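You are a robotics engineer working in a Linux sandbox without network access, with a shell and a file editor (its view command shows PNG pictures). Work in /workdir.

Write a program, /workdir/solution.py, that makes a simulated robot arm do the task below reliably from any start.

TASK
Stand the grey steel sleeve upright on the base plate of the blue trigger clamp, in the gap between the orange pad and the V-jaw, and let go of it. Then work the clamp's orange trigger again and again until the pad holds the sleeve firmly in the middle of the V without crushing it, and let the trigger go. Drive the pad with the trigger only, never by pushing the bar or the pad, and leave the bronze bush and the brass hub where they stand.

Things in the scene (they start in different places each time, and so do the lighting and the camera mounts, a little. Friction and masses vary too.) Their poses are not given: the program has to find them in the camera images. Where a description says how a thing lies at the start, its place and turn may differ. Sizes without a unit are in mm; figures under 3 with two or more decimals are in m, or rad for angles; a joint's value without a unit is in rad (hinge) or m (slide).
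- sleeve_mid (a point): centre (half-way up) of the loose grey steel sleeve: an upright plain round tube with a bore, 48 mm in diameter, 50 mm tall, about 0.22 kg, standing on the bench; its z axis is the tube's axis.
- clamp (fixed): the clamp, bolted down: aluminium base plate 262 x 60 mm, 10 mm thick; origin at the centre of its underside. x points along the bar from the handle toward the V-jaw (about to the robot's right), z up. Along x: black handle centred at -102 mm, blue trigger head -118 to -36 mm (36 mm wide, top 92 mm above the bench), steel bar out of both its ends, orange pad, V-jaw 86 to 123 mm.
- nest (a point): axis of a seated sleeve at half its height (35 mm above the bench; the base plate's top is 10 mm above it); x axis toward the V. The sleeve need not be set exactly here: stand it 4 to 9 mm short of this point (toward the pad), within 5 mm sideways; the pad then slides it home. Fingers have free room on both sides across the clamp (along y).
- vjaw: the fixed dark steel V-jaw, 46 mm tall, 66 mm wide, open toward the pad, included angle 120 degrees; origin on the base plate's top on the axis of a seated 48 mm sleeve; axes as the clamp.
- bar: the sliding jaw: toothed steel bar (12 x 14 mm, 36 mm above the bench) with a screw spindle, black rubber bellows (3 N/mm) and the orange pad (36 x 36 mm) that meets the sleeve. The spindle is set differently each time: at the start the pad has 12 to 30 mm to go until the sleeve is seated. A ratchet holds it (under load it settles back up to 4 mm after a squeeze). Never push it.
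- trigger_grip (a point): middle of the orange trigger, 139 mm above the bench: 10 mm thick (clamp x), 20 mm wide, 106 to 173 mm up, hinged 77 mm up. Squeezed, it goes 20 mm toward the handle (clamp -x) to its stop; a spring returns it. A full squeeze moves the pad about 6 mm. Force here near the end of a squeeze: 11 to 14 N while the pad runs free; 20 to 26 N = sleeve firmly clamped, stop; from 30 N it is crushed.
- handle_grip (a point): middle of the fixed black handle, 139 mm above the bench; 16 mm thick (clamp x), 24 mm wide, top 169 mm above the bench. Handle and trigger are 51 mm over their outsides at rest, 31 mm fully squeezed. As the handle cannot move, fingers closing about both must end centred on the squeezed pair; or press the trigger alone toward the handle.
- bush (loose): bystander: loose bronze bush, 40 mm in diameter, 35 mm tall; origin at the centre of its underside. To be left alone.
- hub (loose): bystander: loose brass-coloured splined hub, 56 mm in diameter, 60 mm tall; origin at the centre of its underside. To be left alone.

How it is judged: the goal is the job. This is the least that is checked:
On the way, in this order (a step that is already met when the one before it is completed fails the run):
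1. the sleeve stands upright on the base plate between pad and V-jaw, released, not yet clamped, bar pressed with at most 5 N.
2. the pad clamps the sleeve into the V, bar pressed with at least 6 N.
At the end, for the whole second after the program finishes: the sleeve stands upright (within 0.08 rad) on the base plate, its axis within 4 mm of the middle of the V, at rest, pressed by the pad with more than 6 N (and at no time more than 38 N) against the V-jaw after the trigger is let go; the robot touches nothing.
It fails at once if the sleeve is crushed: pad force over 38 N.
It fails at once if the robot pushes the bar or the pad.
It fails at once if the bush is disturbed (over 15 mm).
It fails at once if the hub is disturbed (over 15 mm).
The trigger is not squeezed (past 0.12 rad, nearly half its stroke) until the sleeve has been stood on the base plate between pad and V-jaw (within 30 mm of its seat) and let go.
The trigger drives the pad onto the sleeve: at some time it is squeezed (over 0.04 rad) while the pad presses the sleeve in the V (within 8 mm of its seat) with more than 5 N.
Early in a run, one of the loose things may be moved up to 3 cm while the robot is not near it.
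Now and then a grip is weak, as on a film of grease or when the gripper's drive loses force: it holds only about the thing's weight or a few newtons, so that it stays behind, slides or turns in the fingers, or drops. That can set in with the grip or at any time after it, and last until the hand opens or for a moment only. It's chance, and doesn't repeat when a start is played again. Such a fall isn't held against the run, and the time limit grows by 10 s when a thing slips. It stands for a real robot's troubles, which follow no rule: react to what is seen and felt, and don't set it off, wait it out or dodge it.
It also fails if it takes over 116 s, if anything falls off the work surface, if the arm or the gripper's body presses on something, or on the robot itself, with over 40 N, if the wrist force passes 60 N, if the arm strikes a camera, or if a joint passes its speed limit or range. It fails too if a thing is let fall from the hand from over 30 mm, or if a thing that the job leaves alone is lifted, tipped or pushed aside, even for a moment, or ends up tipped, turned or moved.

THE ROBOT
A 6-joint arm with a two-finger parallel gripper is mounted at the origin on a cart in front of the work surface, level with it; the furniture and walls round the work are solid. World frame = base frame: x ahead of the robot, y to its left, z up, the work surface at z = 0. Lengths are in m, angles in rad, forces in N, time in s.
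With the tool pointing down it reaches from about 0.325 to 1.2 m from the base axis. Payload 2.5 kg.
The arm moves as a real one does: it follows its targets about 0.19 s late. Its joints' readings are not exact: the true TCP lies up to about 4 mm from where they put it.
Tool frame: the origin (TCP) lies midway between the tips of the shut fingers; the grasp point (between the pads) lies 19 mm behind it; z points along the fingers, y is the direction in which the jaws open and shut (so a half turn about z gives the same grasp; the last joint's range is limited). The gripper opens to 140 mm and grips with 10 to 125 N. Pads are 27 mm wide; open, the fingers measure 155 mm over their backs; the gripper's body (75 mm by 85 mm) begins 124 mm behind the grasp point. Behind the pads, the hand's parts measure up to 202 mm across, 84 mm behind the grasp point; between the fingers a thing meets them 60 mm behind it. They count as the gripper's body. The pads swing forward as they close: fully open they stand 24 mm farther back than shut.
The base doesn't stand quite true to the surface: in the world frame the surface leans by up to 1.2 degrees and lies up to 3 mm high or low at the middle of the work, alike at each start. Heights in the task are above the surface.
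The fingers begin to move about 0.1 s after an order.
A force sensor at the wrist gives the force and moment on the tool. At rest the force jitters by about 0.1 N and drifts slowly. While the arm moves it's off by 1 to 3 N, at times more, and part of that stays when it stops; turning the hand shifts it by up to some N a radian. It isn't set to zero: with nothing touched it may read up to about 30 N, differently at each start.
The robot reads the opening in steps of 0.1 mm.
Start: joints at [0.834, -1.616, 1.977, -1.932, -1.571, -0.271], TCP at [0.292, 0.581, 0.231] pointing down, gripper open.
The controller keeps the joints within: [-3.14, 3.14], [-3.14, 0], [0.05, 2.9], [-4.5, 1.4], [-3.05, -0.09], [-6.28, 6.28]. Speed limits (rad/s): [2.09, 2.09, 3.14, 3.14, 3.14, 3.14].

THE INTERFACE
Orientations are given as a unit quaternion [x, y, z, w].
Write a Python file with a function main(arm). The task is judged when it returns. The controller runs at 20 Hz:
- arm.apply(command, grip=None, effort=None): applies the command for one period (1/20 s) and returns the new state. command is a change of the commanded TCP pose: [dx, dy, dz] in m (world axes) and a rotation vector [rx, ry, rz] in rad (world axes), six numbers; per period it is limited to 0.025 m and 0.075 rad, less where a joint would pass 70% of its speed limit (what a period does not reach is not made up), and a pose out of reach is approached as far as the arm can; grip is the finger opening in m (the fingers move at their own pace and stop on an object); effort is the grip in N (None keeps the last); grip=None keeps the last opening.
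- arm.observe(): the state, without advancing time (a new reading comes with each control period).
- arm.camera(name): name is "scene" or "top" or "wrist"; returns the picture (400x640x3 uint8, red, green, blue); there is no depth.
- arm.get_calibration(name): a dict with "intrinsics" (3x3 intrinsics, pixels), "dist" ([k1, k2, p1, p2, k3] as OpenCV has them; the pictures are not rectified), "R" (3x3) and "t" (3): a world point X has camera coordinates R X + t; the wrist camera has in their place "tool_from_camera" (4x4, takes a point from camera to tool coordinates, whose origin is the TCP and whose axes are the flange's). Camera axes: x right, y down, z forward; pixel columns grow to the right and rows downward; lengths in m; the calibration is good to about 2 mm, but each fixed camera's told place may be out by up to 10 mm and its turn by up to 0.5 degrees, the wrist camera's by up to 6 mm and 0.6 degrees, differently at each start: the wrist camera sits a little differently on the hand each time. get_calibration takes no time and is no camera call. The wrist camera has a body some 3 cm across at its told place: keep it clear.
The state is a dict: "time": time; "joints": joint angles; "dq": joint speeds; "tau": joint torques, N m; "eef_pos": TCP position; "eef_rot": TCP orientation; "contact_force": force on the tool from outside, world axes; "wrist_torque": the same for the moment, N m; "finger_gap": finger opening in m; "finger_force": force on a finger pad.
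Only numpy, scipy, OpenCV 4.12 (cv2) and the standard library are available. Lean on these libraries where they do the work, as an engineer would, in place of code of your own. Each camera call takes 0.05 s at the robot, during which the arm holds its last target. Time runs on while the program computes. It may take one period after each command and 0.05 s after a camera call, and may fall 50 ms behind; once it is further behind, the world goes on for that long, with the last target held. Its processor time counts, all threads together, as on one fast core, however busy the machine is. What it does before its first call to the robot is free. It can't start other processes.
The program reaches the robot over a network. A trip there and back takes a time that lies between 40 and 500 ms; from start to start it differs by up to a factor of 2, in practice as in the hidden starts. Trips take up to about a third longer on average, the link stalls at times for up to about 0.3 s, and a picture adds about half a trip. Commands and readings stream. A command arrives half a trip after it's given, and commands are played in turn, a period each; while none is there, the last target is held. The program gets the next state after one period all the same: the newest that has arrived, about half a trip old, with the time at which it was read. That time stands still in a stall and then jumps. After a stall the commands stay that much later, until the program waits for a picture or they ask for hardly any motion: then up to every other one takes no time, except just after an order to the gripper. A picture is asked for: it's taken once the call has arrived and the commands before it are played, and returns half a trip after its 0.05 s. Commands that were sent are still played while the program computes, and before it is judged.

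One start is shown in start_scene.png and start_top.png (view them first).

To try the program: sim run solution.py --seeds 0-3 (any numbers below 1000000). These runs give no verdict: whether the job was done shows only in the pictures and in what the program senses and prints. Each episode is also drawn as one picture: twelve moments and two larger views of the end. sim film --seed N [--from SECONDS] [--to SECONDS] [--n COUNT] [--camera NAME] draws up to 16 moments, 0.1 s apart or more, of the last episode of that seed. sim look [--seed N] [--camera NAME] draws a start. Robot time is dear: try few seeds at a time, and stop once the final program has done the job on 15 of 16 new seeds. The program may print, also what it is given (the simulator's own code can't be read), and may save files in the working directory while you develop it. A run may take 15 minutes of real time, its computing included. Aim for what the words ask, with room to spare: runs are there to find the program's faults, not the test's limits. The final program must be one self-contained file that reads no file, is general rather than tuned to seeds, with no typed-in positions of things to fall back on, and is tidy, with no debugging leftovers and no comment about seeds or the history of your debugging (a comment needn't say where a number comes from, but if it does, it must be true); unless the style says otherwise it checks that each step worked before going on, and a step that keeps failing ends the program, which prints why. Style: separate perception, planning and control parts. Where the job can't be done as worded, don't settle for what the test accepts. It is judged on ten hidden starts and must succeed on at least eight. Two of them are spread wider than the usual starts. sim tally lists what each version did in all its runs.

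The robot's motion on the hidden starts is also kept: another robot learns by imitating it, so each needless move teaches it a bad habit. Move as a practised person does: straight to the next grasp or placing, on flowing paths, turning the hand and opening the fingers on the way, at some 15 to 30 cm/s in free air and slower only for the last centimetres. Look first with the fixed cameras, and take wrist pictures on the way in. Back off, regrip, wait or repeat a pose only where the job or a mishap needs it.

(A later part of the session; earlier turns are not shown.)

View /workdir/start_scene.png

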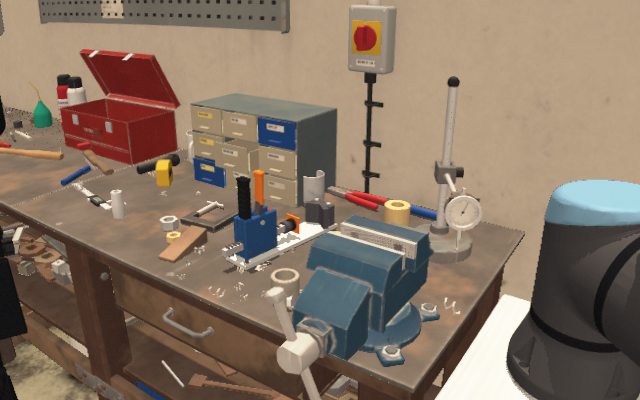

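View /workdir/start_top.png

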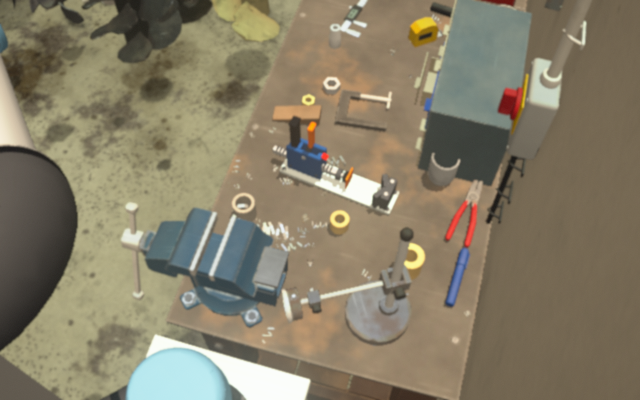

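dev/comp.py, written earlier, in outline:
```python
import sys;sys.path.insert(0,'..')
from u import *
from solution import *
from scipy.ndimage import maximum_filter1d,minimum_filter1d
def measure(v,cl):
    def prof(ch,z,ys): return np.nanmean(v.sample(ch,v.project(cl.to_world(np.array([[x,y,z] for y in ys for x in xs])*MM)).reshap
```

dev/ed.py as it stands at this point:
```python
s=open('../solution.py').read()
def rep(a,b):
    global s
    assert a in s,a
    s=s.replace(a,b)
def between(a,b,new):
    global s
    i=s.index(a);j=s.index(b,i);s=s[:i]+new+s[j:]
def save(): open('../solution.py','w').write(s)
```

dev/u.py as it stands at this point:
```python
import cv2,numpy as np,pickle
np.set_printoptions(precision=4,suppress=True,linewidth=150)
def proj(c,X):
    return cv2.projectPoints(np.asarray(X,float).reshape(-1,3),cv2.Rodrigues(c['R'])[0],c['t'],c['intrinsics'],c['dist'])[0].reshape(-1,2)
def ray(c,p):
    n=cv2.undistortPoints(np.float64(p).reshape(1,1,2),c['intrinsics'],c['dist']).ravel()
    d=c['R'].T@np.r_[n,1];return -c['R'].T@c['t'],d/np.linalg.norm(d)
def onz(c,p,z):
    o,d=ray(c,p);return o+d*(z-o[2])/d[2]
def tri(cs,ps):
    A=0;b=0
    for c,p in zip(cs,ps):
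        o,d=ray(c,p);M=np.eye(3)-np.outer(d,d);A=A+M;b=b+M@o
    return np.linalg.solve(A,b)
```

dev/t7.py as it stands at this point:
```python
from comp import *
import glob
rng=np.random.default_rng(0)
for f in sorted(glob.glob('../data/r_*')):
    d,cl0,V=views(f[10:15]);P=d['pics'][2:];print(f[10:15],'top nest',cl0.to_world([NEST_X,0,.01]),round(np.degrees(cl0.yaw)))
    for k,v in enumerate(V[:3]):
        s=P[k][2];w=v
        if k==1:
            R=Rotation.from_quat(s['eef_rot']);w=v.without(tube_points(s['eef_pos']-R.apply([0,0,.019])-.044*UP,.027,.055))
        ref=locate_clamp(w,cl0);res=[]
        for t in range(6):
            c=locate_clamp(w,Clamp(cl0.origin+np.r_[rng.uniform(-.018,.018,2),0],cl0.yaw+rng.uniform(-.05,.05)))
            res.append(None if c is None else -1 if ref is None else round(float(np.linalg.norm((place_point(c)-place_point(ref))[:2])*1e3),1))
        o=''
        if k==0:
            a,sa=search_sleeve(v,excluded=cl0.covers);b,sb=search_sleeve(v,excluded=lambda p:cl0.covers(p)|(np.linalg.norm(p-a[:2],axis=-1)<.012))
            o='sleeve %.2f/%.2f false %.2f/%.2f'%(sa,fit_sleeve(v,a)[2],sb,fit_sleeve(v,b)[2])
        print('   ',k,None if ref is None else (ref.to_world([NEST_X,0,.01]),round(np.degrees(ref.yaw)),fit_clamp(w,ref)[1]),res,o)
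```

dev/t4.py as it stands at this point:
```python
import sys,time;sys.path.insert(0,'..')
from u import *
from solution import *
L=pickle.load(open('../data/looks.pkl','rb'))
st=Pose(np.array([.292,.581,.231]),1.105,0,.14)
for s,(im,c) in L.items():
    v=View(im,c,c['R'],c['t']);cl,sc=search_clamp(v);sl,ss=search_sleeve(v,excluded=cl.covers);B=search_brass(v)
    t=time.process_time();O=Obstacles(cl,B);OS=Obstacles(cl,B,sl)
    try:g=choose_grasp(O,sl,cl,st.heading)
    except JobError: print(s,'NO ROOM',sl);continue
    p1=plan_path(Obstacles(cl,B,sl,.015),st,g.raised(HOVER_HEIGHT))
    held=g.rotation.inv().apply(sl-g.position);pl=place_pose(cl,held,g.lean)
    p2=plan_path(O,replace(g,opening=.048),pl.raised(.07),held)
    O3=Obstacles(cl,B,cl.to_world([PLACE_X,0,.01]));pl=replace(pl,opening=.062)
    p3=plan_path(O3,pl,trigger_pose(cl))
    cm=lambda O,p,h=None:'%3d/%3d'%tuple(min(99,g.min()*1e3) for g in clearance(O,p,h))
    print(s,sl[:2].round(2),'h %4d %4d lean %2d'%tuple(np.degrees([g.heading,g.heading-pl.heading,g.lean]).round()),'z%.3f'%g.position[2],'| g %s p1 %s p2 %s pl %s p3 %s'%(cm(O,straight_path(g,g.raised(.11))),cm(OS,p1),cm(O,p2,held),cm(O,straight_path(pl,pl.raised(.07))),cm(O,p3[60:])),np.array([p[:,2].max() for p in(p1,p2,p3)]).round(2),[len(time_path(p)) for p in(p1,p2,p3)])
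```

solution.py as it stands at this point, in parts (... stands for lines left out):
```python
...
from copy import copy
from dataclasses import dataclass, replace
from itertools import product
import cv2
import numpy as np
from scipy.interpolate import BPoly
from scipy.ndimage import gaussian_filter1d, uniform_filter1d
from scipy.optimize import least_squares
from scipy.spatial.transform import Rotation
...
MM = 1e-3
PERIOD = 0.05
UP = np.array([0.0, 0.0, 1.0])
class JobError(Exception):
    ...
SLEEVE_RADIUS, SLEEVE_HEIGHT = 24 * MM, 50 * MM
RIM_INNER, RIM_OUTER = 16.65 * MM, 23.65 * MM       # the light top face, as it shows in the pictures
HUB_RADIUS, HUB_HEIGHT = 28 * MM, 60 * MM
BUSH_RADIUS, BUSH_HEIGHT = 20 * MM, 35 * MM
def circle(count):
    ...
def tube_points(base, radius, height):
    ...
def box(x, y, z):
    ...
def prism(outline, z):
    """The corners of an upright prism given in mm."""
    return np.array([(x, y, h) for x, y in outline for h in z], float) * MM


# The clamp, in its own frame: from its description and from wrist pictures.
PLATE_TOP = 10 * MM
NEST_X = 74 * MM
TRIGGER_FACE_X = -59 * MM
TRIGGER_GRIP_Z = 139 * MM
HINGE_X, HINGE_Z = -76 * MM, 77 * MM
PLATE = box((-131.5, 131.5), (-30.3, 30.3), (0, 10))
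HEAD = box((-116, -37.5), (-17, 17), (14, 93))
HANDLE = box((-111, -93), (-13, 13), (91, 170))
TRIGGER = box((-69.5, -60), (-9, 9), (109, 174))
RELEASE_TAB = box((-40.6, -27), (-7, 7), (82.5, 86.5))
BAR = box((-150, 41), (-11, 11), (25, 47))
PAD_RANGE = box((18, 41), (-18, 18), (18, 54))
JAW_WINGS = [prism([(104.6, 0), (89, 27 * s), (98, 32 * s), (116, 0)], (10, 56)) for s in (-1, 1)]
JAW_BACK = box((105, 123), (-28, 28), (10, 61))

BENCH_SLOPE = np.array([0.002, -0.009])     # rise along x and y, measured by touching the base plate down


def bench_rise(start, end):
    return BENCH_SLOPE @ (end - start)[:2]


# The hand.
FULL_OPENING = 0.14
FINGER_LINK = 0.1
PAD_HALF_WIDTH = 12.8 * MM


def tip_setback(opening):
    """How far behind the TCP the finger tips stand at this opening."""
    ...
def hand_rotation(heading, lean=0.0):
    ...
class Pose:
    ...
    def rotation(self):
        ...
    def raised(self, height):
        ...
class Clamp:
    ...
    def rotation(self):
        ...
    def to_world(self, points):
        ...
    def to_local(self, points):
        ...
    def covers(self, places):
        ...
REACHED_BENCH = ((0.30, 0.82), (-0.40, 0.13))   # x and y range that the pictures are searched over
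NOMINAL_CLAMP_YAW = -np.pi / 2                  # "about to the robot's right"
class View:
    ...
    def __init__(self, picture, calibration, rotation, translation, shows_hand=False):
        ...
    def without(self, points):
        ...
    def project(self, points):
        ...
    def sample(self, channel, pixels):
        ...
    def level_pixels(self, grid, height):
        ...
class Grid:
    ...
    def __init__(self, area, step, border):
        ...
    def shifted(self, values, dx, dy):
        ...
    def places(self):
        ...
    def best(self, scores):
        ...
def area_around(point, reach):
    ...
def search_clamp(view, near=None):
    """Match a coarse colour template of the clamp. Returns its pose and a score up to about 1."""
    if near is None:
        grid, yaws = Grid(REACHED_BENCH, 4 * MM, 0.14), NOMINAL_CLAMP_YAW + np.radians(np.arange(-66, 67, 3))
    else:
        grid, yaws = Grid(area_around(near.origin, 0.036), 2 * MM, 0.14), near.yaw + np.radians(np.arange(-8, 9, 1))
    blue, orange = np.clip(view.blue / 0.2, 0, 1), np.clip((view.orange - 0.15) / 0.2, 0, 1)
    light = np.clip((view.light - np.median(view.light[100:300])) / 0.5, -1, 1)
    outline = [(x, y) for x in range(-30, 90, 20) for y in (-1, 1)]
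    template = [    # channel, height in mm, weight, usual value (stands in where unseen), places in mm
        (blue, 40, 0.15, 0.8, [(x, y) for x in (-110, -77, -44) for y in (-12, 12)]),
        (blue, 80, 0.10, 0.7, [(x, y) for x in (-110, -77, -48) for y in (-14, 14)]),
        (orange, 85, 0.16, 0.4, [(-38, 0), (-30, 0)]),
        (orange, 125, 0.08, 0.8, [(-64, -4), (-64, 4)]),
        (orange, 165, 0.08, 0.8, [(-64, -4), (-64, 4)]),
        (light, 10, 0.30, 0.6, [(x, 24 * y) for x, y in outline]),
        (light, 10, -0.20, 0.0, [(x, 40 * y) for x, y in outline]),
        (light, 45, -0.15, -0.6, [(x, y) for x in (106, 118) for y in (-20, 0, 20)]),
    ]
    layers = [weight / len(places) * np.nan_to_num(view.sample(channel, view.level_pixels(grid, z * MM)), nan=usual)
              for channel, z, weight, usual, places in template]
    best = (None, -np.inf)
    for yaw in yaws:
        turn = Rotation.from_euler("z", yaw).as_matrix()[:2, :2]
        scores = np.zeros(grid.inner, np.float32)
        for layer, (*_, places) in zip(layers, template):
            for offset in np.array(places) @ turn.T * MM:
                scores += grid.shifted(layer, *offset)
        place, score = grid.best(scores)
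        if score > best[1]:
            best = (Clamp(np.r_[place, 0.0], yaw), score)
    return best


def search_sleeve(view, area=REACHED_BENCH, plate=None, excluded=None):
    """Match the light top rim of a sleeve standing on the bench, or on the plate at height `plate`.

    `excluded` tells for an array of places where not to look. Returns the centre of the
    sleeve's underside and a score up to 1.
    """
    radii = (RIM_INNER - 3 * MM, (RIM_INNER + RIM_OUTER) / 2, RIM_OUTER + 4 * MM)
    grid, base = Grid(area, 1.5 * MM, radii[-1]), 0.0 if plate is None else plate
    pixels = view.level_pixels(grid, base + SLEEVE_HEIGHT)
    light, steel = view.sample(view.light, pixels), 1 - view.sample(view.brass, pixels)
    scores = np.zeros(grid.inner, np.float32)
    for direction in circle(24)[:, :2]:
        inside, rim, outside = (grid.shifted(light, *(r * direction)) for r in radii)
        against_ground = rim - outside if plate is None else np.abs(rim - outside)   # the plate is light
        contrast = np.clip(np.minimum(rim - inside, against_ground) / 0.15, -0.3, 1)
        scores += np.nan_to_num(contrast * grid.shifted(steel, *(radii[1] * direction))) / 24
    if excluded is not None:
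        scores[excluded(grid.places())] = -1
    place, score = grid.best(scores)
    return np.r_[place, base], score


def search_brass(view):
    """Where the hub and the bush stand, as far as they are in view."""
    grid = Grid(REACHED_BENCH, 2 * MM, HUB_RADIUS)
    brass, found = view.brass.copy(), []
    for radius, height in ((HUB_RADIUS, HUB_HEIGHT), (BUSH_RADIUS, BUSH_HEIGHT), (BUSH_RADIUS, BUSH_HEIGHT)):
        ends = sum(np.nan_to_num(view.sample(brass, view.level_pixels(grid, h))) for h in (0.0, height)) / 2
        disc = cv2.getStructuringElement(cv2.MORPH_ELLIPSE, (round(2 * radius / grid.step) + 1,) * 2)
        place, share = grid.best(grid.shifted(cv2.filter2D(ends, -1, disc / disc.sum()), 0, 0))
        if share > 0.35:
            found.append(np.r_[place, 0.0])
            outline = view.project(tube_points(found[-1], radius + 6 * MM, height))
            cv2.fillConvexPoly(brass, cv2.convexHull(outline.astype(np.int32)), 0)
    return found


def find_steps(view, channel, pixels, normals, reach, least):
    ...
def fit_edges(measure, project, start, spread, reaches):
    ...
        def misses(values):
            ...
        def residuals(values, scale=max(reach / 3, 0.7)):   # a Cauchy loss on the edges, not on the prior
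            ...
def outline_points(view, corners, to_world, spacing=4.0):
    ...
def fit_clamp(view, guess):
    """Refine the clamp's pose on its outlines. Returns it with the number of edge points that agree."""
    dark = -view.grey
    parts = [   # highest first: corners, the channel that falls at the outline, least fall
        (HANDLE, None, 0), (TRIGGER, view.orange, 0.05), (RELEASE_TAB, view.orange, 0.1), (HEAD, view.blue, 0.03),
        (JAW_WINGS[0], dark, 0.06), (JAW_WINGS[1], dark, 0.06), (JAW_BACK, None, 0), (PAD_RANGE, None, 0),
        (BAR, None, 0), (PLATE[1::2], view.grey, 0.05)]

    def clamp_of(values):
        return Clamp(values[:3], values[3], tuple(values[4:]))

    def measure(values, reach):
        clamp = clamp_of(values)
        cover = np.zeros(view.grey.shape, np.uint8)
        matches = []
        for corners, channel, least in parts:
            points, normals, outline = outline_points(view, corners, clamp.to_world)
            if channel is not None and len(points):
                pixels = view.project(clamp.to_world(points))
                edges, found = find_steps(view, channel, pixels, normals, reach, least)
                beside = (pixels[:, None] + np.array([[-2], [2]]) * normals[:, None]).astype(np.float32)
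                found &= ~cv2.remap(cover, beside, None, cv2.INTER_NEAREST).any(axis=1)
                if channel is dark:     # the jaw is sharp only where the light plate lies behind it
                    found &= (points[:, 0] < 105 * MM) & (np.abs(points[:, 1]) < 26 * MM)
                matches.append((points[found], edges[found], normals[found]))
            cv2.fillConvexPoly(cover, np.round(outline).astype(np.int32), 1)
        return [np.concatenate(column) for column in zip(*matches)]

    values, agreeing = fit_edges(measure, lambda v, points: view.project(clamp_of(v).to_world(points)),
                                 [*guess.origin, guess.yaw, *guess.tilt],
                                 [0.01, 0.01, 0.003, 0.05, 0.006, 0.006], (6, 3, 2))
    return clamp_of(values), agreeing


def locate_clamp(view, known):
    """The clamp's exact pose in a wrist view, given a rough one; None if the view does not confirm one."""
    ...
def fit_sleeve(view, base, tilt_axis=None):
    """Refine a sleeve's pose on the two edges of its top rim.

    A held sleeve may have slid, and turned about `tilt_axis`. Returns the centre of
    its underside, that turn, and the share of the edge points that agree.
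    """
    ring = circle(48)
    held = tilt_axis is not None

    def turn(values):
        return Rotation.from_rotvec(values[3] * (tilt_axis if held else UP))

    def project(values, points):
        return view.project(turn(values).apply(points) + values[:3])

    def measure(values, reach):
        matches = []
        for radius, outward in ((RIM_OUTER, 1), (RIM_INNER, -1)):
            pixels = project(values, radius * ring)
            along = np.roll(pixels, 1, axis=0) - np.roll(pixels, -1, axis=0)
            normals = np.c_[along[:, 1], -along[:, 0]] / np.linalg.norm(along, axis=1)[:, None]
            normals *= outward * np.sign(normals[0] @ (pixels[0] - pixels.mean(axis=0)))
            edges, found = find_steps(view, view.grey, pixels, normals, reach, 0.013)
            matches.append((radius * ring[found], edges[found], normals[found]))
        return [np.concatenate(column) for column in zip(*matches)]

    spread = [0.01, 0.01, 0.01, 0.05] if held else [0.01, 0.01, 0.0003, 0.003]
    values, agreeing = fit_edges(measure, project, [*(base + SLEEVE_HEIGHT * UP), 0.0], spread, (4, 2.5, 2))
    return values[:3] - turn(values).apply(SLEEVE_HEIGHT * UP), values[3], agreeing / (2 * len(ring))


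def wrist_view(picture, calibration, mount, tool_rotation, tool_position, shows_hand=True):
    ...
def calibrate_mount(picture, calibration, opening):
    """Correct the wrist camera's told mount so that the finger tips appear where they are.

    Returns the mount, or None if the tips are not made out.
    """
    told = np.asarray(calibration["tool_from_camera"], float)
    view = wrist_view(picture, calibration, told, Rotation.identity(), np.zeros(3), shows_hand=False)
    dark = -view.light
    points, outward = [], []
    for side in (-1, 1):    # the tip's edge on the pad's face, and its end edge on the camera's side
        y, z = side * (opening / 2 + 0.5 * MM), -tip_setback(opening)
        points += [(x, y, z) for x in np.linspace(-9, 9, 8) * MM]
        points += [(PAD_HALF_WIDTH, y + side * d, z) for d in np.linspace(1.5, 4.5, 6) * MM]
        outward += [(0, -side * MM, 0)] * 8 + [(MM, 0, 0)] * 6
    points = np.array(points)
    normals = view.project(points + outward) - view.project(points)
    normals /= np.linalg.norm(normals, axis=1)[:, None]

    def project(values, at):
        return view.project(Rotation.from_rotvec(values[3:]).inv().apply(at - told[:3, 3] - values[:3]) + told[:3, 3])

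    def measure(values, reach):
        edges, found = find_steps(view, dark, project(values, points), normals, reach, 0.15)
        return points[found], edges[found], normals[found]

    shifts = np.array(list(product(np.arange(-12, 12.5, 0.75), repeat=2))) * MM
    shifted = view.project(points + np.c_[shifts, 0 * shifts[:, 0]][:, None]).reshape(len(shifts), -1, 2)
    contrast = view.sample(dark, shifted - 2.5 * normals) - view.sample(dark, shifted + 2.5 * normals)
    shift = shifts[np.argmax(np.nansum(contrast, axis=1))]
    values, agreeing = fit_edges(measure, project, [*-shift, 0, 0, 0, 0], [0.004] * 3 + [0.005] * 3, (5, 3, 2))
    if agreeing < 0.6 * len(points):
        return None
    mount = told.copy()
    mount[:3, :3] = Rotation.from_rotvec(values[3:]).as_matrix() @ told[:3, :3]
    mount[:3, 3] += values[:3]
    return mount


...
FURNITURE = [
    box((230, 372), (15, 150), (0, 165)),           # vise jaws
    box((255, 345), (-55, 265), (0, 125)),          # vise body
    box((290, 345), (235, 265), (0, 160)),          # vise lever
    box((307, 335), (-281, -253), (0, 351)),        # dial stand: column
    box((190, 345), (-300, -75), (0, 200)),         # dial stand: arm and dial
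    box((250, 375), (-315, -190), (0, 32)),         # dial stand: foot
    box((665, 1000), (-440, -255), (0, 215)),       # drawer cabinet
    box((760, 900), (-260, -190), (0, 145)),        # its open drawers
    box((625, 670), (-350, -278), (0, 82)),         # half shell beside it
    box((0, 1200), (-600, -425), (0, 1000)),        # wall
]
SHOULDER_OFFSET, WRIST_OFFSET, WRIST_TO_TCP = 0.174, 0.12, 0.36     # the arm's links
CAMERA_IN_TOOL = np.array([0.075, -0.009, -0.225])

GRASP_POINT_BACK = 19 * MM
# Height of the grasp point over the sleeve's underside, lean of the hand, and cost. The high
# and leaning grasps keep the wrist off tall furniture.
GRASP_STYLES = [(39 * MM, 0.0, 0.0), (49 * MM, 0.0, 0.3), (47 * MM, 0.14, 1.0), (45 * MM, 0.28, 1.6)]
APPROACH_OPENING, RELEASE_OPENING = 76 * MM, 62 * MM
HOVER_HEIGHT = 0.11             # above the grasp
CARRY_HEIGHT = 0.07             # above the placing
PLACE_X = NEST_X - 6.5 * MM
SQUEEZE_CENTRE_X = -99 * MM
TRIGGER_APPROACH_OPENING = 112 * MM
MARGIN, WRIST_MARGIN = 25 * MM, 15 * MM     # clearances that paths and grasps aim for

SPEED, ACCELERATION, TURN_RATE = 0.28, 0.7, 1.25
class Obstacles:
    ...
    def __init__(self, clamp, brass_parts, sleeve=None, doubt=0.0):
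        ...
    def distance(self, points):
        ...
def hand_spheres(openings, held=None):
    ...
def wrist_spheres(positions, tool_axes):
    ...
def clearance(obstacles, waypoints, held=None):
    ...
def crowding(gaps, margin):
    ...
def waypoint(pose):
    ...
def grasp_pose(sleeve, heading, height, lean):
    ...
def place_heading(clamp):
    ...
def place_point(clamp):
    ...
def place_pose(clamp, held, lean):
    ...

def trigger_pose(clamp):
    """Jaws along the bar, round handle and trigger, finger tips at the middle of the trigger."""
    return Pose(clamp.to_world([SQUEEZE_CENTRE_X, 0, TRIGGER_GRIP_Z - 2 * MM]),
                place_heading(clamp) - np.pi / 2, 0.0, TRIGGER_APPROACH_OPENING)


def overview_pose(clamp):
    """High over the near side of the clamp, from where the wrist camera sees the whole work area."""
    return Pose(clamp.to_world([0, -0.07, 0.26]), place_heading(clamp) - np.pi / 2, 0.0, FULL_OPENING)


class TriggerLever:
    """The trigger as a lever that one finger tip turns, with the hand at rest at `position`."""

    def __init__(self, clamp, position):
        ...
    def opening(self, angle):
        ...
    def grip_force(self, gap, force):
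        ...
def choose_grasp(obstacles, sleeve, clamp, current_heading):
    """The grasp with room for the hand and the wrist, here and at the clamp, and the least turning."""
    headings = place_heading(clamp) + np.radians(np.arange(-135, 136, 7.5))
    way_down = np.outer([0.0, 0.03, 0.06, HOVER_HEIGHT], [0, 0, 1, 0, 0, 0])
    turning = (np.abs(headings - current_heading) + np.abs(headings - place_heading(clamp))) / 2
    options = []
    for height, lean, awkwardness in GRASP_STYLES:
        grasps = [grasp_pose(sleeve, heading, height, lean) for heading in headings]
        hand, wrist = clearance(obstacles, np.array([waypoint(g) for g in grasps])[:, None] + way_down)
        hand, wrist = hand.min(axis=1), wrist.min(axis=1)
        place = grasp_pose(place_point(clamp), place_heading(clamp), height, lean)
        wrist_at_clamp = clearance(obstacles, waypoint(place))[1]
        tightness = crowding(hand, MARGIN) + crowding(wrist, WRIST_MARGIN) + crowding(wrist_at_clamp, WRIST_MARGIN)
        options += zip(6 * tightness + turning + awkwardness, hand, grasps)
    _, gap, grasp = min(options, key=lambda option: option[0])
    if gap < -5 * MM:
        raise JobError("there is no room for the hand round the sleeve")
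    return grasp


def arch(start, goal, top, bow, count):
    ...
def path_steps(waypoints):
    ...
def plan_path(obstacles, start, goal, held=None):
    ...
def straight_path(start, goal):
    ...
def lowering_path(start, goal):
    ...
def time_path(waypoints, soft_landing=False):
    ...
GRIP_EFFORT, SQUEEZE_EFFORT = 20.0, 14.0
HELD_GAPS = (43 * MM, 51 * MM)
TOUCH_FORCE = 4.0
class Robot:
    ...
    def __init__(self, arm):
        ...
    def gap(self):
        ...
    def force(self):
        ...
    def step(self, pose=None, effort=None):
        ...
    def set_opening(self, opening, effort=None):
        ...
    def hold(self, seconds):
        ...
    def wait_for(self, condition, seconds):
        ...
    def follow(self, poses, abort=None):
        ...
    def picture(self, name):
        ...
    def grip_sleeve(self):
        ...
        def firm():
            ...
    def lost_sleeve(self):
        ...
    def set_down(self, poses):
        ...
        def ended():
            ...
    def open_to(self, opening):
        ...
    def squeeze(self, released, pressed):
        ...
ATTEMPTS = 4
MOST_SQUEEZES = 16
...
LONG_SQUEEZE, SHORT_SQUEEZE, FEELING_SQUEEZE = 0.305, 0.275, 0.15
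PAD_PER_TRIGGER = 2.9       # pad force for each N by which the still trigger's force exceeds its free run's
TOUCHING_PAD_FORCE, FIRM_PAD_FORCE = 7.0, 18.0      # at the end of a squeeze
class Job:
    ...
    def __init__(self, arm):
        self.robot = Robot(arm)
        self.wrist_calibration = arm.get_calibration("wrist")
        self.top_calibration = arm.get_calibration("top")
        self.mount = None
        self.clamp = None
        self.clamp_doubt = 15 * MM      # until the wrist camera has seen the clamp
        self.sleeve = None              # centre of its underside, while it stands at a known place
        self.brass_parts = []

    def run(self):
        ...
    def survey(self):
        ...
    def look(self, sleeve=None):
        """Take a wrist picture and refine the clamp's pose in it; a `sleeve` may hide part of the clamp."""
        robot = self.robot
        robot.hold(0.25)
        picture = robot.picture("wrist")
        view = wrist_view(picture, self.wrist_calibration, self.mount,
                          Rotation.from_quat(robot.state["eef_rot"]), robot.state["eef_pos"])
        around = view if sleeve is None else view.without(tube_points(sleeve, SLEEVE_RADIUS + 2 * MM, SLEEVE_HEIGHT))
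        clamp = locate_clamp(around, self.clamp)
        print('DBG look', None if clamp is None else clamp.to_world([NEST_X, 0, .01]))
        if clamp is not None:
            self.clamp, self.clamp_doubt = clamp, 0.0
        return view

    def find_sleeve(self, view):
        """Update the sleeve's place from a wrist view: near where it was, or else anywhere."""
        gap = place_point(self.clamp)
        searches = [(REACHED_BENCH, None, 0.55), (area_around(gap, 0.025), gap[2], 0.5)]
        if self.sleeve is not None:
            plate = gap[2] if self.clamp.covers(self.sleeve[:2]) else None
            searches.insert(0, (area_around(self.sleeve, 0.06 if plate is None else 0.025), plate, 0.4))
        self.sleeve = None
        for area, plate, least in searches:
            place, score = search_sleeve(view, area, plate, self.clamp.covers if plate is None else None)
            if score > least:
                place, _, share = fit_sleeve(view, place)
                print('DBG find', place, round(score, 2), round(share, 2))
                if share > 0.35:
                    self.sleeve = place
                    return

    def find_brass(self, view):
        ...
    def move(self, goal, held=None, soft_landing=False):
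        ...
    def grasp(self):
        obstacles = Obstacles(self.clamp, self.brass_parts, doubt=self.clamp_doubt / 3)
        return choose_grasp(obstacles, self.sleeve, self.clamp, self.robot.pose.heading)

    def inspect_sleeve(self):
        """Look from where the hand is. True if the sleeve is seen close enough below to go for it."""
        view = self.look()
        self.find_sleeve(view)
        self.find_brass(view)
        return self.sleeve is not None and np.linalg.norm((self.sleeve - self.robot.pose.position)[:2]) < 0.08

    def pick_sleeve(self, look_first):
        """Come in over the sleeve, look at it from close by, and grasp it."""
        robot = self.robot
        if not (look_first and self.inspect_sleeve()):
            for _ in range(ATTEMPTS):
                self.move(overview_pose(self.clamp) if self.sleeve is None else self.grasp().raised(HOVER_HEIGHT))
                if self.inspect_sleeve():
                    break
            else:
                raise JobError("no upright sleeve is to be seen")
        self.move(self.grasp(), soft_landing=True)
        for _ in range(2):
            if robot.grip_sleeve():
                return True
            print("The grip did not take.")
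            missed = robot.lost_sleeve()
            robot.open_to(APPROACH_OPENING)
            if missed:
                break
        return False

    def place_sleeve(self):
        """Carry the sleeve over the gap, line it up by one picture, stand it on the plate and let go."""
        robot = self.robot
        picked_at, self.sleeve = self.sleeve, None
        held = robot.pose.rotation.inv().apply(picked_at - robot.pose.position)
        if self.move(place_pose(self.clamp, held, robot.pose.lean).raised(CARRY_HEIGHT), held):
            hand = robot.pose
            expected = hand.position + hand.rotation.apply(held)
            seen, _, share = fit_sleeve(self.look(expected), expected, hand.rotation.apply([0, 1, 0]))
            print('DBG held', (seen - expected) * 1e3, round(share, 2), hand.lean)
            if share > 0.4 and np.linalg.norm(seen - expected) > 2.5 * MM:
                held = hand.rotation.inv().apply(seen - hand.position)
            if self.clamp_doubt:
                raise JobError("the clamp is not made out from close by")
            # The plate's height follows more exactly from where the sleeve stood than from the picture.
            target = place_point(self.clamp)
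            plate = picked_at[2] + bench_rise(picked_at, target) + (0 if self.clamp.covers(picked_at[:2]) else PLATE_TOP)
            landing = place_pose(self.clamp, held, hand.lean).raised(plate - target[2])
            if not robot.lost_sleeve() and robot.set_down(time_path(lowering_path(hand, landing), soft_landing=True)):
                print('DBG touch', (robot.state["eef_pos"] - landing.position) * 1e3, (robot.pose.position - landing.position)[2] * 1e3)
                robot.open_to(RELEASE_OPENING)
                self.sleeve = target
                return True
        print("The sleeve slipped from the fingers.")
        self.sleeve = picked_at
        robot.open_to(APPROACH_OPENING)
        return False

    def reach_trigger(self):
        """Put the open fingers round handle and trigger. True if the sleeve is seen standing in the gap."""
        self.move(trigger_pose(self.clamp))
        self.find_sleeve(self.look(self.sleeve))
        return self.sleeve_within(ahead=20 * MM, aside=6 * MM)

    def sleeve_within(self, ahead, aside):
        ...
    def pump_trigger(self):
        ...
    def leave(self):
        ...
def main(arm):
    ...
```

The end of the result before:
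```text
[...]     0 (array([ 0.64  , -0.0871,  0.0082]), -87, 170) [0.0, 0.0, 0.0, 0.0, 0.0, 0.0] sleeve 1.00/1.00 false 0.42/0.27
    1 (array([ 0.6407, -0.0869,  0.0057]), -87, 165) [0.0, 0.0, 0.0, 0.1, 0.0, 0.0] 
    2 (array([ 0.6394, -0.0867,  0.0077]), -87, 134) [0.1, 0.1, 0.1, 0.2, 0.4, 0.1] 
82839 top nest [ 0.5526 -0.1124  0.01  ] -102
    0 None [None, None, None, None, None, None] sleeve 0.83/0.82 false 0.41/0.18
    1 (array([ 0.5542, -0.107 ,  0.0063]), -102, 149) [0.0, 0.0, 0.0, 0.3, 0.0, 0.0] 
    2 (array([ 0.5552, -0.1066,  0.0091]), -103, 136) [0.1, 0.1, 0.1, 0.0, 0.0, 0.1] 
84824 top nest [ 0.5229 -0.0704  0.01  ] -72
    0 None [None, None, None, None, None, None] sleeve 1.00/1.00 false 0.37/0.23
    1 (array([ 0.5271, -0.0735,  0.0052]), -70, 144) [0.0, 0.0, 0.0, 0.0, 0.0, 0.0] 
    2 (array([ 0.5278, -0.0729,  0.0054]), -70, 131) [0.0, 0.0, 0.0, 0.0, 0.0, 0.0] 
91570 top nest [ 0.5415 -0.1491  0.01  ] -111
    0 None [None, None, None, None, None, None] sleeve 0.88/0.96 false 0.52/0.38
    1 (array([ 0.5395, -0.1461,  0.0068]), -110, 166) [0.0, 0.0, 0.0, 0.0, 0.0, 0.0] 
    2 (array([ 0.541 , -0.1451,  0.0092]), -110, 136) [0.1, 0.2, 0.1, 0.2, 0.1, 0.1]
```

```bash
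cd /workdir/dev; cat > t8.py <<'E'
from comp import *
import glob
E=[]
for f in sorted(glob.glob('../data/r_*')):
    d=pickle.load(open(f,'rb'));W=d['cal']['wrist'];M=calibrate_mount(d['pics'][1][1],W,.14);T=W['tool_from_camera']
    tip=np.array([0,0,-.024,1]);E.append((M@np.linalg.inv(T)@tip-tip)[:3]*1e3)
    t=[p[2]['time'] for p in d['pics'][:2]];print(f[10:15],E[-1],'trip',round((t[1]-t[0]-.05)/1.5,2))
print(np.mean(E,0),np.std(E,0))
E
python3 t8.py
cat > strip.py <<'E'
from comp import *
R=[]
for f in sys.argv[1:]:
    d,cl,V=views(f);row=[];ms=[]
    for k in(-2,-1):
        v=V[k];c=locate_clamp(v,cl) or cl;im=d['pics'][k][1]
        xs=np.arange(-20,110,.14);ys=np.arange(9,-9,-.14);X,Y=np.meshgrid(xs,ys)
        p=v.project(c.to_world(np.c_[X.ravel(),Y.ravel(),0*X.ravel()+43]*MM)).reshape(*X.shape,2).astype(np.float32)
        o=cv2.remap(im[...,::-1],p,None,cv2.INTER_CUBIC).copy()
        # collar rear edge and pad front edge, both on the z=43 level
        g=np.log(o[45:85].astype(float).sum(2).mean(0)+30);of=o.astype(float);og=((of[...,2]-of[...,0])/(of.sum(2)+30))[30:100].mean(0)
        j=np.argmax(og);j+=np.argmax(og[j:]<(og[j]+.1)/2);pad=xs[j]
        g=minimum_filter1d(maximum_filter1d(g,27),27);st=gaussian_filter1d(np.r_[np.zeros(9),g[:-18]-g[18:],np.zeros(9)],3)
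        lo,hi=(pad-41,pad-29) if k==-2 else (pad-ms[0]-1,pad-ms[0]+11);st[(xs<lo)|(xs>hi)]=0;i=np.argmax(st)
        for q in(i,j):cv2.line(o,(q,0),(q,40),(0,255,0))
        ms.append((pad-xs[i])*(1 if k==-2 else 1));cv2.putText(o,'%s %.1f'%(f,ms[-1]),(700,20),0,.6,(0,255,0),2);row.append(o)
    print(f,'held compression %.1f mm'%(ms[0]-ms[1]));R.append(np.hstack(row))
cv2.imwrite('m.png',np.vstack(R))
E
python3 strip.py 84824 42800
```

View /workdir/dev/m.png

```text
42800 [-0.5692  1.054   2.5271] trip 0.21
65527 [-2.1777 -0.4396 -3.9074] trip 0.2
73023 [-5.4374 -1.6998 -1.1232] trip 0.29
74451 [1.6196 3.8059 1.2536] trip 0.21
81302 [ 3.5358 -1.4568  0.0521] trip 0.14
82839 [-1.1658 -0.1373  3.2121] trip 0.2
84824 [-0.4577 -1.9717  5.2643] trip 0.18
91570 [ 2.5184 -1.6309  2.1404] trip 0.21
[-0.2668 -0.3095  1.1774] [2.6716 1.8235 2.646 ]
84824 held compression 6.3 mm
42800 held compression 6.9 mm
```

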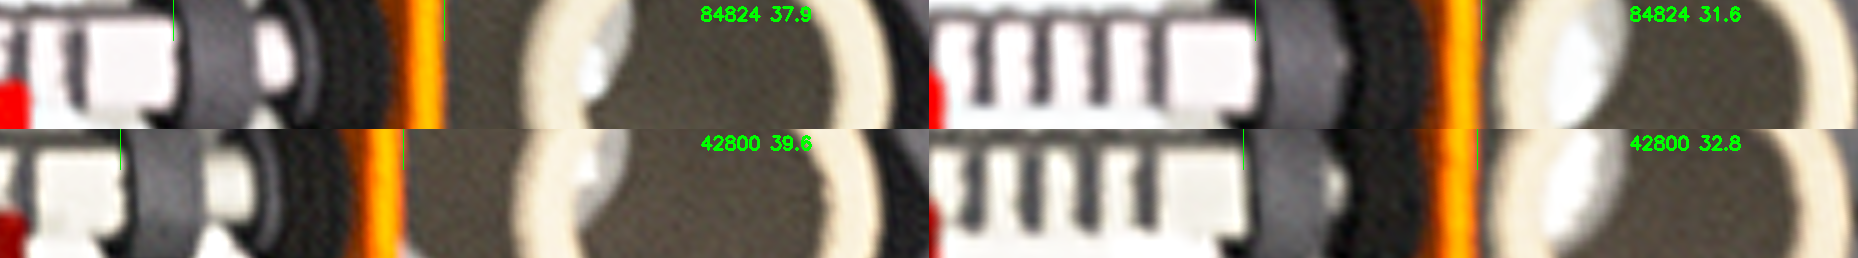

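```bash
cd /workdir/dev; python3 - <<'E'
from ed import *
rep("opening / 2 + 0.5 * MM","opening / 2 + 0.8 * MM")
rep("NEST_X = 74 * MM","NEST_X = 74.6 * MM")
rep("HOVER_HEIGHT = 0.11             # above the grasp","CLOSE_LOOK_HEIGHT = 0.078       # TCP height for the last picture before the grasp")
rep("way_down = np.outer([0.0, 0.03, 0.06, HOVER_HEIGHT],","way_down = np.outer([0.0, 0.03, 0.06, 0.11],")
rep("self.clamp_doubt = 15 * MM ","self.clamp_doubt = 20 * MM ")
rep("robot.hold(0.25)\n        picture","robot.hold(0.3)\n        picture")
between('BENCH_SLOPE =','# The hand.','''BENCH_SLOPE = np.array([0.002, -0.009])     # rise along x and y, measured by touching the base plate down
BENCH_LEVEL = -2 * MM                       # its height, carried on to the robot's base


def on_bench(place):
    return np.r_[place[:2], BENCH_LEVEL + BENCH_SLOPE @ place[:2]]


''')
rep('''            best = (Clamp(np.r_[place, 0.0], yaw), score)''','''            best = (Clamp(on_bench(place), yaw), score)''')
rep('''    values, agreeing = fit_edges(measure, lambda v, points: view.project(clamp_of(v).to_world(points)),
                                 [*guess.origin, guess.yaw, *guess.tilt],
                                 [0.01, 0.01, 0.003, 0.05, 0.006, 0.006], (6, 3, 2))''','''    along, across = Rotation.from_euler("z", -guess.yaw).apply([*BENCH_SLOPE, 0])[:2]
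    values, agreeing = fit_edges(measure, lambda v, points: view.project(clamp_of(v).to_world(points)),
                                 [*on_bench(guess.origin), guess.yaw, -along, across],
                                 [0.01, 0.01, 0.001, 0.05, 0.004, 0.004], (6, 3, 2))''')
rep('''    return np.r_[place, base], score''','''    return (on_bench(place) if plate is None else np.r_[place, plate]), score''')
rep("found.append(np.r_[place, 0.0])","found.append(on_bench(place))")
rep('''    its underside, that turn, and the share of the edge points that agree.''','''    its underside and the share of the rim in view that agrees.''')
rep('''    return values[:3] - turn(values).apply(SLEEVE_HEIGHT * UP), values[3], agreeing / (2 * len(ring))''','''    rim = np.vstack([project(values, radius * ring) for radius in (RIM_INNER, RIM_OUTER)])
    in_view = np.isfinite(view.sample(view.grey, rim[None])).sum()
    return values[:3] - turn(values).apply(SLEEVE_HEIGHT * UP), agreeing / max(in_view, len(ring))''')
rep("place, _, share = fit_sleeve","place, share = fit_sleeve");rep("seen, _, share = fit_sleeve","seen, share = fit_sleeve")
rep("if share > 0.35:\n                    self.sleeve","if share > 0.45:\n                    self.sleeve")
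rep("0.025), plate, 0.4))","0.025), plate, 0.33))")
rep('''            plate = picked_at[2] + bench_rise(picked_at, target) + (0 if self.clamp.covers(picked_at[:2]) else PLATE_TOP)
''','''            step_up = 0.0 if self.clamp.covers(picked_at[:2]) else PLATE_TOP
            plate = picked_at[2] + BENCH_SLOPE @ (target - picked_at)[:2] + step_up
''')
rep('''                self.move(overview_pose(self.clamp) if self.sleeve is None else self.grasp().raised(HOVER_HEIGHT))
''','''                self.move(self.viewpoint())
''')
rep('''        obstacles = Obstacles(self.clamp, self.brass_parts, doubt=self.clamp_doubt / 3)
        return choose_grasp(obstacles, self.sleeve, self.clamp, self.robot.pose.heading)
''','''        return choose_grasp(Obstacles(self.clamp, self.brass_parts), self.sleeve, self.clamp, self.robot.pose.heading)

    def viewpoint(self):
        """Just above the grasp; or high up, while the sleeve or the room for the hand is in doubt."""
        if self.sleeve is not None:
            grasp = self.grasp()
            close = grasp.raised(CLOSE_LOOK_HEIGHT - grasp.position[2])
            hand_gap, _ = clearance(Obstacles(self.clamp, [], doubt=self.clamp_doubt), waypoint(close))
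            if not self.clamp_doubt or hand_gap > 4 * MM:
                return close
        return overview_pose(self.clamp)
''')
rep('''        return self.sleeve is not None and np.linalg.norm((self.sleeve - self.robot.pose.position)[:2]) < 0.08''','''        return self.sleeve is not None and np.linalg.norm(self.sleeve - self.robot.pose.position) < 0.125''')
rep("def overview_pose(clamp):\n    \"\"\"High over the near side of the clamp, from where the wrist camera sees the whole work area.\"\"\"\n    return Pose(clamp.to_world([0, -0.07, 0.26]), place_heading(clamp) - np.pi / 2, 0.0, FULL_OPENING)",
"def overview_pose(clamp):\n    \"\"\"High over the near side of the clamp, from where the wrist camera sees the clamp and all round it.\"\"\"\n    return Pose(clamp.to_world([0, -0.08, 0.25]), place_heading(clamp) - np.pi / 4, 0.0, FULL_OPENING)")
between("            hand = robot.pose\n","            # The plate's height",'''            held = self.line_up(held)
            hand = robot.pose
''')
rep('''    def reach_trigger''','''    def line_up(self, held):
        """Look at the clamp and at the sleeve in the fingers. Returns where the sleeve is in the tool frame."""
        for _ in range(2):
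            hand = self.robot.pose
            expected = hand.position + hand.rotation.apply(held)
            view = self.look(expected)
            if not self.clamp_doubt:
                break
            self.robot.follow(time_path(straight_path(hand, hand.raised(0.06))))    # for a wider view
        else:
            raise JobError("the clamp is not made out from close by")
        seen, share = fit_sleeve(view, expected, hand.rotation.apply([0, 1, 0]))
        print('DBG held', (seen - expected) * 1e3, round(share, 2), hand.lean)
        shifted = share > 0.45 and np.linalg.norm(seen - expected) > 2.5 * MM
        return hand.rotation.inv().apply(seen - hand.position) if shifted else held

    def reach_trigger''')
save()
E
cat > t4.py <<'E'
import sys,time;sys.path.insert(0,'..')
from u import *
from solution import *
L=pickle.load(open('../data/looks.pkl','rb'))
st=Pose(np.array([.292,.581,.231]),1.105,0,.14);n=0
for s,(im,c) in L.items():
    v=View(im,c,c['R'],c['t']);cl,sc=search_clamp(v);sl,ss=search_sleeve(v,excluded=cl.covers);B=search_brass(v)
    O=Obstacles(cl,B);OS=Obstacles(cl,B,sl);OD=Obstacles(cl,B,sl,.02)
    g=choose_grasp(O,sl,cl,st.heading);h=g.raised(CLOSE_LOOK_HEIGHT-g.position[2]);gap=clearance(Obstacles(cl,[],doubt=.02),waypoint(h))[0]
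    p1=plan_path(OD,st,h)
    cm=lambda O,p,h=None:'%3d/%3d'%tuple(min(99,g.min()*1e3) for g in clearance(O,p,h))
    print(s,'%.2f'%sc,sl[:2].round(2),'h %4d lean %2d'%tuple(np.degrees([g.heading,g.lean]).round()),'hover %3d'%(gap*1e3),'g',cm(O,waypoint(g)),'p1',cm(OD,p1),cm(OS,p1),p1[:,2].max().round(2),len(time_path(p1)),'OVER' if gap<.004 else '')
E
python3 t4.py | awk '{printf "%s%s",$0,(NR%2?"  ||  ":"\n")}'; sed -i 's/fit_sleeve(v,\([ab]\))\[2\]/fit_sleeve(v,\1)[1]/g' t7.py; python3 t7.py
```

```text
0 0.89 [0.49 0.03] h   69 lean  0 hover   8 g  29/ 99 p1   8/ 99  29/ 99 0.23 56   ||  1 0.84 [ 0.56 -0.17] h   27 lean  0 hover  43 g  21/ 10 p1  34/ 48  34/ 48 0.23 71 
2 0.75 [ 0.52 -0.03] h   68 lean  0 hover  43 g  40/ 75 p1  38/ 99  38/ 99 0.23 61   ||  3 0.80 [ 0.41 -0.16] h   30 lean  0 hover  19 g  19/ 66 p1  19/ 92  19/ 92 0.23 69 
4 0.77 [0.56 0.04] h   57 lean  8 hover  38 g  60/ 99 p1  37/ 99  37/ 99 0.23 58   ||  5 0.82 [ 0.49 -0.05] h   92 lean  0 hover  31 g  24/ 68 p1  31/ 92  36/ 92 0.23 62 
6 0.70 [ 0.52 -0.26] h   48 lean 16 hover  63 g  42/ 14 p1  33/ 46  33/ 46 0.23 76   ||  7 0.82 [0.45 0.02] h   42 lean  0 hover  22 g  21/ 99 p1  22/ 99  22/ 99 0.24 58 
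8 0.81 [ 0.43 -0.3 ] h  -11 lean 16 hover  50 g  40/ 12 p1  33/ 36  33/ 36 0.23 80   ||  9 0.80 [ 0.57 -0.17] h   60 lean  0 hover  25 g  22/ 14 p1  25/ 50  36/ 50 0.23 71 
10 0.81 [ 0.55 -0.1 ] h   70 lean  0 hover  32 g  24/ 33 p1  32/ 67  37/ 67 0.23 66   ||  11 0.89 [ 0.44 -0.17] h   69 lean  0 hover  28 g  27/ 32 p1  24/ 66  24/ 66 0.23 69 
12 0.87 [ 0.53 -0.08] h   21 lean  8 hover   8 g  22/ 71 p1   8/ 97  35/ 97 0.23 66   ||  13 0.71 [0.46 0.09] h   66 lean  8 hover  22 g  22/ 99 p1  19/ 99  19/ 99 0.23 52 
14 0.84 [ 0.44 -0.07] h   93 lean  0 hover  25 g  24/ 75 p1  22/ 99  22/ 99 0.24 64   ||  15 0.65 [ 0.41 -0.14] h   39 lean  8 hover  22 g  22/ 53 p1  22/ 80  22/ 80 0.23 67 
16 0.83 [0.51 0.  ] h   66 lean  0 hover  51 g  58/ 99 p1  38/ 99  38/ 99 0.23 58   ||  17 0.73 [ 0.53 -0.01] h   63 lean  0 hover   6 g  20/ 89 p1   6/ 99  26/ 99 0.23 60 
18 0.78 [ 0.43 -0.1 ] h   49 lean  0 hover  24 g  24/ 70 p1  24/ 95  24/ 95 0.24 66   ||  19 0.80 [ 0.45 -0.21] h   64 lean  0 hover  34 g  21/ 14 p1  23/ 54  23/ 54 0.23 71 
20 0.83 [ 0.44 -0.04] h   61 lean  0 hover   7 g  20/ 88 p1   7/ 99  20/ 99 0.26 63   ||  21 0.70 [0.51 0.05] h   57 lean  8 hover  72 g  77/ 99 p1  37/ 99  37/ 99 0.23 56 
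22 0.79 [0.52 0.02] h   69 lean  0 hover  38 g  38/ 99 p1  38/ 99  38/ 99 0.23 58   ||  23 0.86 [ 0.53 -0.17] h  102 lean  8 hover  30 g  24/ 10 p1  30/ 40  35/ 40 0.23 71 
24 0.76 [ 0.45 -0.17] h   75 lean  0 hover  31 g  25/ 29 p1  27/ 63  27/ 63 0.23 69   ||  25 0.76 [ 0.46 -0.27] h   94 lean 16 hover  39 g  32/ 15 p1  25/ 31  25/ 31 0.24 78 
26 0.75 [ 0.44 -0.3 ] h   -9 lean 16 hover  52 g  45/ 13 p1  33/ 38  33/ 38 0.23 80   ||  27 0.84 [ 0.5  -0.11] h   69 lean  0 hover  39 g  40/ 26 p1  37/ 62  37/ 62 0.23 66 
28 0.84 [ 0.47 -0.07] h   70 lean  0 hover  59 g  28/ 60 p1  28/ 87  28/ 87 0.23 62   ||  29 0.81 [0.48 0.05] h   40 lean  0 hover   2 g  23/ 99 p1   2/ 99  20/ 99 0.23 56 OVER
30 0.83 [0.56 0.01] h   78 lean  0 hover  35 g  22/ 99 p1  35/ 99  38/ 99 0.23 59   ||  31 0.83 [ 0.48 -0.24] h  106 lean 16 hover  58 g  55/ 19 p1  33/ 32  33/ 32 0.23 76 
32 0.79 [ 0.44 -0.19] h   46 lean  8 hover  23 g  21/ 15 p1  23/ 51  26/ 51 0.23 70   ||  33 0.78 [0.52 0.08] h   74 lean 16 hover  39 g  28/ 99 p1  36/ 99  36/ 99 0.23 54 
34 0.65 [ 0.49 -0.3 ] h   18 lean 16 hover  57 g  33/ 20 p1  33/ 57  33/ 57 0.23 79   ||  35 0.63 [ 0.52 -0.03] h   68 lean  0 hover  46 g  50/ 79 p1  38/ 99  38/ 99 0.23 60 
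36 0.76 [ 0.44 -0.27] h  129 lean  8 hover  21 g  18/ 27 p1  21/ 50  22/ 50 0.23 78   ||  37 0.82 [ 0.46 -0.15] h   68 lean  0 hover  49 g  49/ 21 p1  28/ 58  28/ 58 0.23 68 
38 0.70 [0.45 0.06] h   49 lean  0 hover  12 g  23/ 99 p1  12/ 99  20/ 99 0.23 54   ||  39 0.81 [0.52 0.03] h   66 lean  0 hover  33 g  50/ 99 p1  33/ 99  38/ 99 0.23 57 
40 0.75 [ 0.46 -0.01] h   57 lean  0 hover  22 g  22/ 99 p1  20/ 99  20/ 99 0.23 58   ||  41 0.53 [ 0.54 -0.02] h   57 lean  0 hover   8 g  22/ 83 p1   8/ 99  28/ 99 0.23 61 
42 0.68 [0.54 0.1 ] h   69 lean  0 hover 100 g  99/ 99 p1  39/ 99  39/ 99 0.23 53   ||  43 0.78 [ 0.56 -0.18] h  124 lean 16 hover  27 g  24/ 27 p1  27/ 38  34/ 38 0.23 74 
44 0.87 [ 0.47 -0.05] h   66 lean  0 hover  51 g  38/ 68 p1  28/ 94  28/ 94 0.23 61   ||  45 0.90 [ 0.51 -0.23] h  119 lean 16 hover  50 g  54/ 13 p1  30/ 26  33/ 26 0.23 76 
46 0.82 [ 0.45 -0.22] h   88 lean  8 hover  37 g  29/ 17 p1  21/ 46  21/ 46 0.23 73   ||  47 0.88 [0.56 0.08] h   48 lean 16 hover  90 g  99/ 99 p1  36/ 99  36/ 99 0.23 56 
48 0.80 [ 0.44 -0.3 ] h  -14 lean 16 hover  45 g  44/ 18 p1  33/ 29  33/ 29 0.23 81   ||  49 0.80 [ 0.55 -0.23] h   51 lean  8 hover  24 g  31/ 13 p1  24/ 49  35/ 49 0.23 74 
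50 0.90 [ 0.43 -0.29] h  -14 lean 16 hover  33 g  33/ 12 p1  33/ 37  33/ 37 0.23 80   ||  51 0.80 [ 0.47 -0.15] h   64 lean  0 hover  30 g  38/ 16 p1  30/ 55  30/ 55 0.23 68 
52 0.85 [ 0.51 -0.13] h   66 lean  0 hover  41 g  44/ 12 p1  37/ 53  37/ 53 0.23 67   ||  53 0.83 [0.44 0.06] h   28 lean  0 hover  27 g  26/ 99 p1  20/ 99  20/ 99 0.23 55 
54 0.69 [ 0.44 -0.28] h  132 lean  8 hover  21 g  18/ 21 p1  19/ 46  23/ 46 0.23 79   ||  55 0.84 [ 0.55 -0.17] h   66 lean  8 hover  36 g  44/ 27 p1  35/ 57  35/ 57 0.23 71 
56 0.87 [ 0.48 -0.08] h   64 lean  0 hover  68 g  56/ 54 p1  31/ 82  31/ 82 0.23 63   ||  57 0.80 [ 0.48 -0.26] h  114 lean 16 hover  48 g  53/ 21 p1  33/ 33  33/ 33 0.23 77 
58 0.76 [ 0.44 -0.1 ] h   60 lean  8 hover  39 g  38/ 71 p1  26/ 93  26/ 93 0.24 65   ||  59 0.83 [ 0.51 -0.07] h   88 lean  0 hover  38 g  29/ 51 p1  37/ 80  37/ 80 0.23 63 
60 0.71 [ 0.47 -0.1 ] h   66 lean  0 hover  38 g  43/ 43 p1  28/ 74  28/ 74 0.23 64   ||  61 0.76 [ 0.51 -0.19] h   70 lean 16 hover  50 g  43/ 27 p1  34/ 51  34/ 51 0.23 71 
62 0.84 [ 0.49 -0.01] h   66 lean  0 hover  47 g  47/ 94 p1  36/ 99  36/ 99 0.23 58   ||  63 0.78 [0.53 0.02] h   64 lean  0 hover  13 g  23/ 99 p1  13/ 99  38/ 99 0.23 58 
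64 0.75 [ 0.48 -0.27] h  112 lean 16 hover  22 g  23/ 19 p1  22/ 31  30/ 31 0.23 78   ||  65 0.81 [ 0.45 -0.01] h   56 lean  0 hover  17 g  16/ 99 p1  17/ 99  18/ 99 0.24 60 
66 0.76 [ 0.48 -0.07] h   64 lean  0 hover  67 g  45/ 58 p1  34/ 86  34/ 86 0.23 62   ||  67 0.78 [ 0.42 -0.17] h   19 lean 16 hover  20 g  13/ 13 p1  20/ 54  22/ 54 0.23 70 
68 0.75 [ 0.54 -0.22] h   -2 lean  8 hover  32 g  23/ 24 p1  32/ 62  35/ 62 0.23 76   ||  69 0.72 [ 0.45 -0.02] h   96 lean  0 hover  30 g  29/ 95 p1  30/ 99  30/ 99 0.23 60 
70 0.83 [ 0.48 -0.03] h   69 lean  0 hover  18 g  31/ 81 p1  18/ 99  35/ 99 0.23 60   ||  71 0.55 [ 0.57 -0.12] h   51 lean  0 hover  12 g  19/ 26 p1  12/ 61  37/ 61 0.31 75 
72 0.76 [ 0.47 -0.24] h  126 lean  8 hover  51 g  41/ 14 p1  26/ 41  26/ 41 0.23 76   ||  73 0.72 [ 0.56 -0.1 ] h   71 lean  0 hover  30 g  31/ 37 p1  20/ 70  25/ 70 0.23 66 
74 0.84 [ 0.43 -0.11] h   52 lean  0 hover  23 g  23/ 68 p1  22/ 94  22/ 94 0.24 66   ||  75 0.79 [ 0.58 -0.16] h   34 lean  0 hover  25 g  22/ 23 p1  25/ 59  31/ 59 0.24 72 
76 0.92 [ 0.44 -0.3 ] h  110 lean 16 hover  18 g  16/ 32 p1  18/ 42  18/ 42 0.23 80   ||  77 0.83 [ 0.43 -0.09] h   62 lean  0 hover   3 g  22/ 75 p1   3/ 97  18/ 97 0.24 65 OVER
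78 0.84 [ 0.45 -0.25] h  106 lean  8 hover  36 g  30/ 14 p1  23/ 41  23/ 41 0.24 77   ||  79 0.73 [ 0.55 -0.23] h   54 lean  8 hover  34 g  22/ 16 p1  34/ 50  34/ 50 0.23 75 
42800 top nest [ 0.4842 -0.1324  0.0097] -126
    0 (array([ 0.4903, -0.1384,  0.0093]), -124, 145) [0.0, 0.0, 0.0, 0.0, 0.0, 0.0] sleeve 0.46/0.68 false 0.34/0.41
    1 (array([ 0.4892, -0.1384,  0.0082]), -124, 157) [0.1, 0.1, 0.1, 0.1, 0.1, 0.2] 
    2 (array([ 0.4896, -0.1382,  0.0095]), -124, 126) [0.0, 0.1, 0.0, 0.1, 0.1, 0.1] 
65527 top nest [ 0.5314 -0.2226  0.0106] -123
    0 None [None, None, None, None, None, None] sleeve 0.73/0.78 false 0.52/0.35
    1 (array([ 0.544 , -0.2215,  0.0079]), -122, 98) [0.0, 0.1, 0.1, 0.1, 0.1, 0.1] 
73023 top nest [ 0.5613 -0.1976  0.0103] -111
    0 None [None, None, None, None, None, None] sleeve 1.00/0.96 false 0.43/0.23
74451 top nest [ 0.6139 -0.0745  0.0092] -63
    0 (array([ 0.6316, -0.0851,  0.0077]), -60, 213) [0.0, 0.0, 0.0, 0.0, 0.0, 0.0] sleeve 0.93/0.96 false 0.43/0.36
    1 (array([ 0.6318, -0.0842,  0.0086]), -59, 167) [0.1, 0.0, 0.1, 0.1, 0.0, 0.1] 
    2 (array([ 0.6322, -0.0847,  0.0089]), -60, 136) [0.0, 0.1, 0.0, 0.1, 0.0, 0.1] 
81302 top nest [ 0.644  -0.0826  0.0094] -90
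    0 (array([ 0.64  , -0.0874,  0.0093]), -87, 163) [0.0, 0.0, 0.0, 0.0, 0.0, 0.0] sleeve 1.00/1.00 false 0.44/0.33
    1 (array([ 0.6407, -0.088 ,  0.0085]), -87, 162) [0.0, 0.0, 0.0, 0.0, 0.0, 0.0] 
    2 (array([ 0.6398, -0.0876,  0.0096]), -87, 132) [0.0, 0.0, 0.0, 0.0, 0.0, 0.0] 
82839 top nest [ 0.5525 -0.113   0.0095] -102
    0 None [None, None, None, None, None, None] sleeve 0.83/0.82 false 0.46/0.15
    1 (array([ 0.5539, -0.1081,  0.0087]), -102, 151) [0.0, 0.0, 0.0, 0.0, 0.2, 0.0] 
    2 (array([ 0.555 , -0.1084,  0.0097]), -103, 129) [0.1, 0.1, 0.4, 0.1, 0.1, 0.1] 
84824 top nest [ 0.5231 -0.0709  0.009 ] -72
    0 None [None, None, None, None, None, None] sleeve 1.00/1.00 false 0.35/0.24
    1 (array([ 0.5272, -0.074 ,  0.0078]), -70, 138) [0.0, 0.0, 0.0, 0.0, 0.0, 0.0] 
    2 (array([ 0.5286, -0.0734,  0.0083]), -70, 129) [0.1, 0.0, 0.4, 0.0, 0.1, 0.1] 
91570 top nest [ 0.5413 -0.1496  0.0099] -111
    0 None [None, None, None, None, None, None] sleeve 0.88/0.96 false 0.55/0.31
    1 (array([ 0.5392, -0.1469,  0.009 ]), -110, 168) [0.0, 0.0, 0.0, 0.0, 0.0, 0.0] 
    2 (array([ 0.541 , -0.1466,  0.0103]), -110, 130) [0.0, 0.1, 0.0, 0.1, 0.1, 0.1]
```

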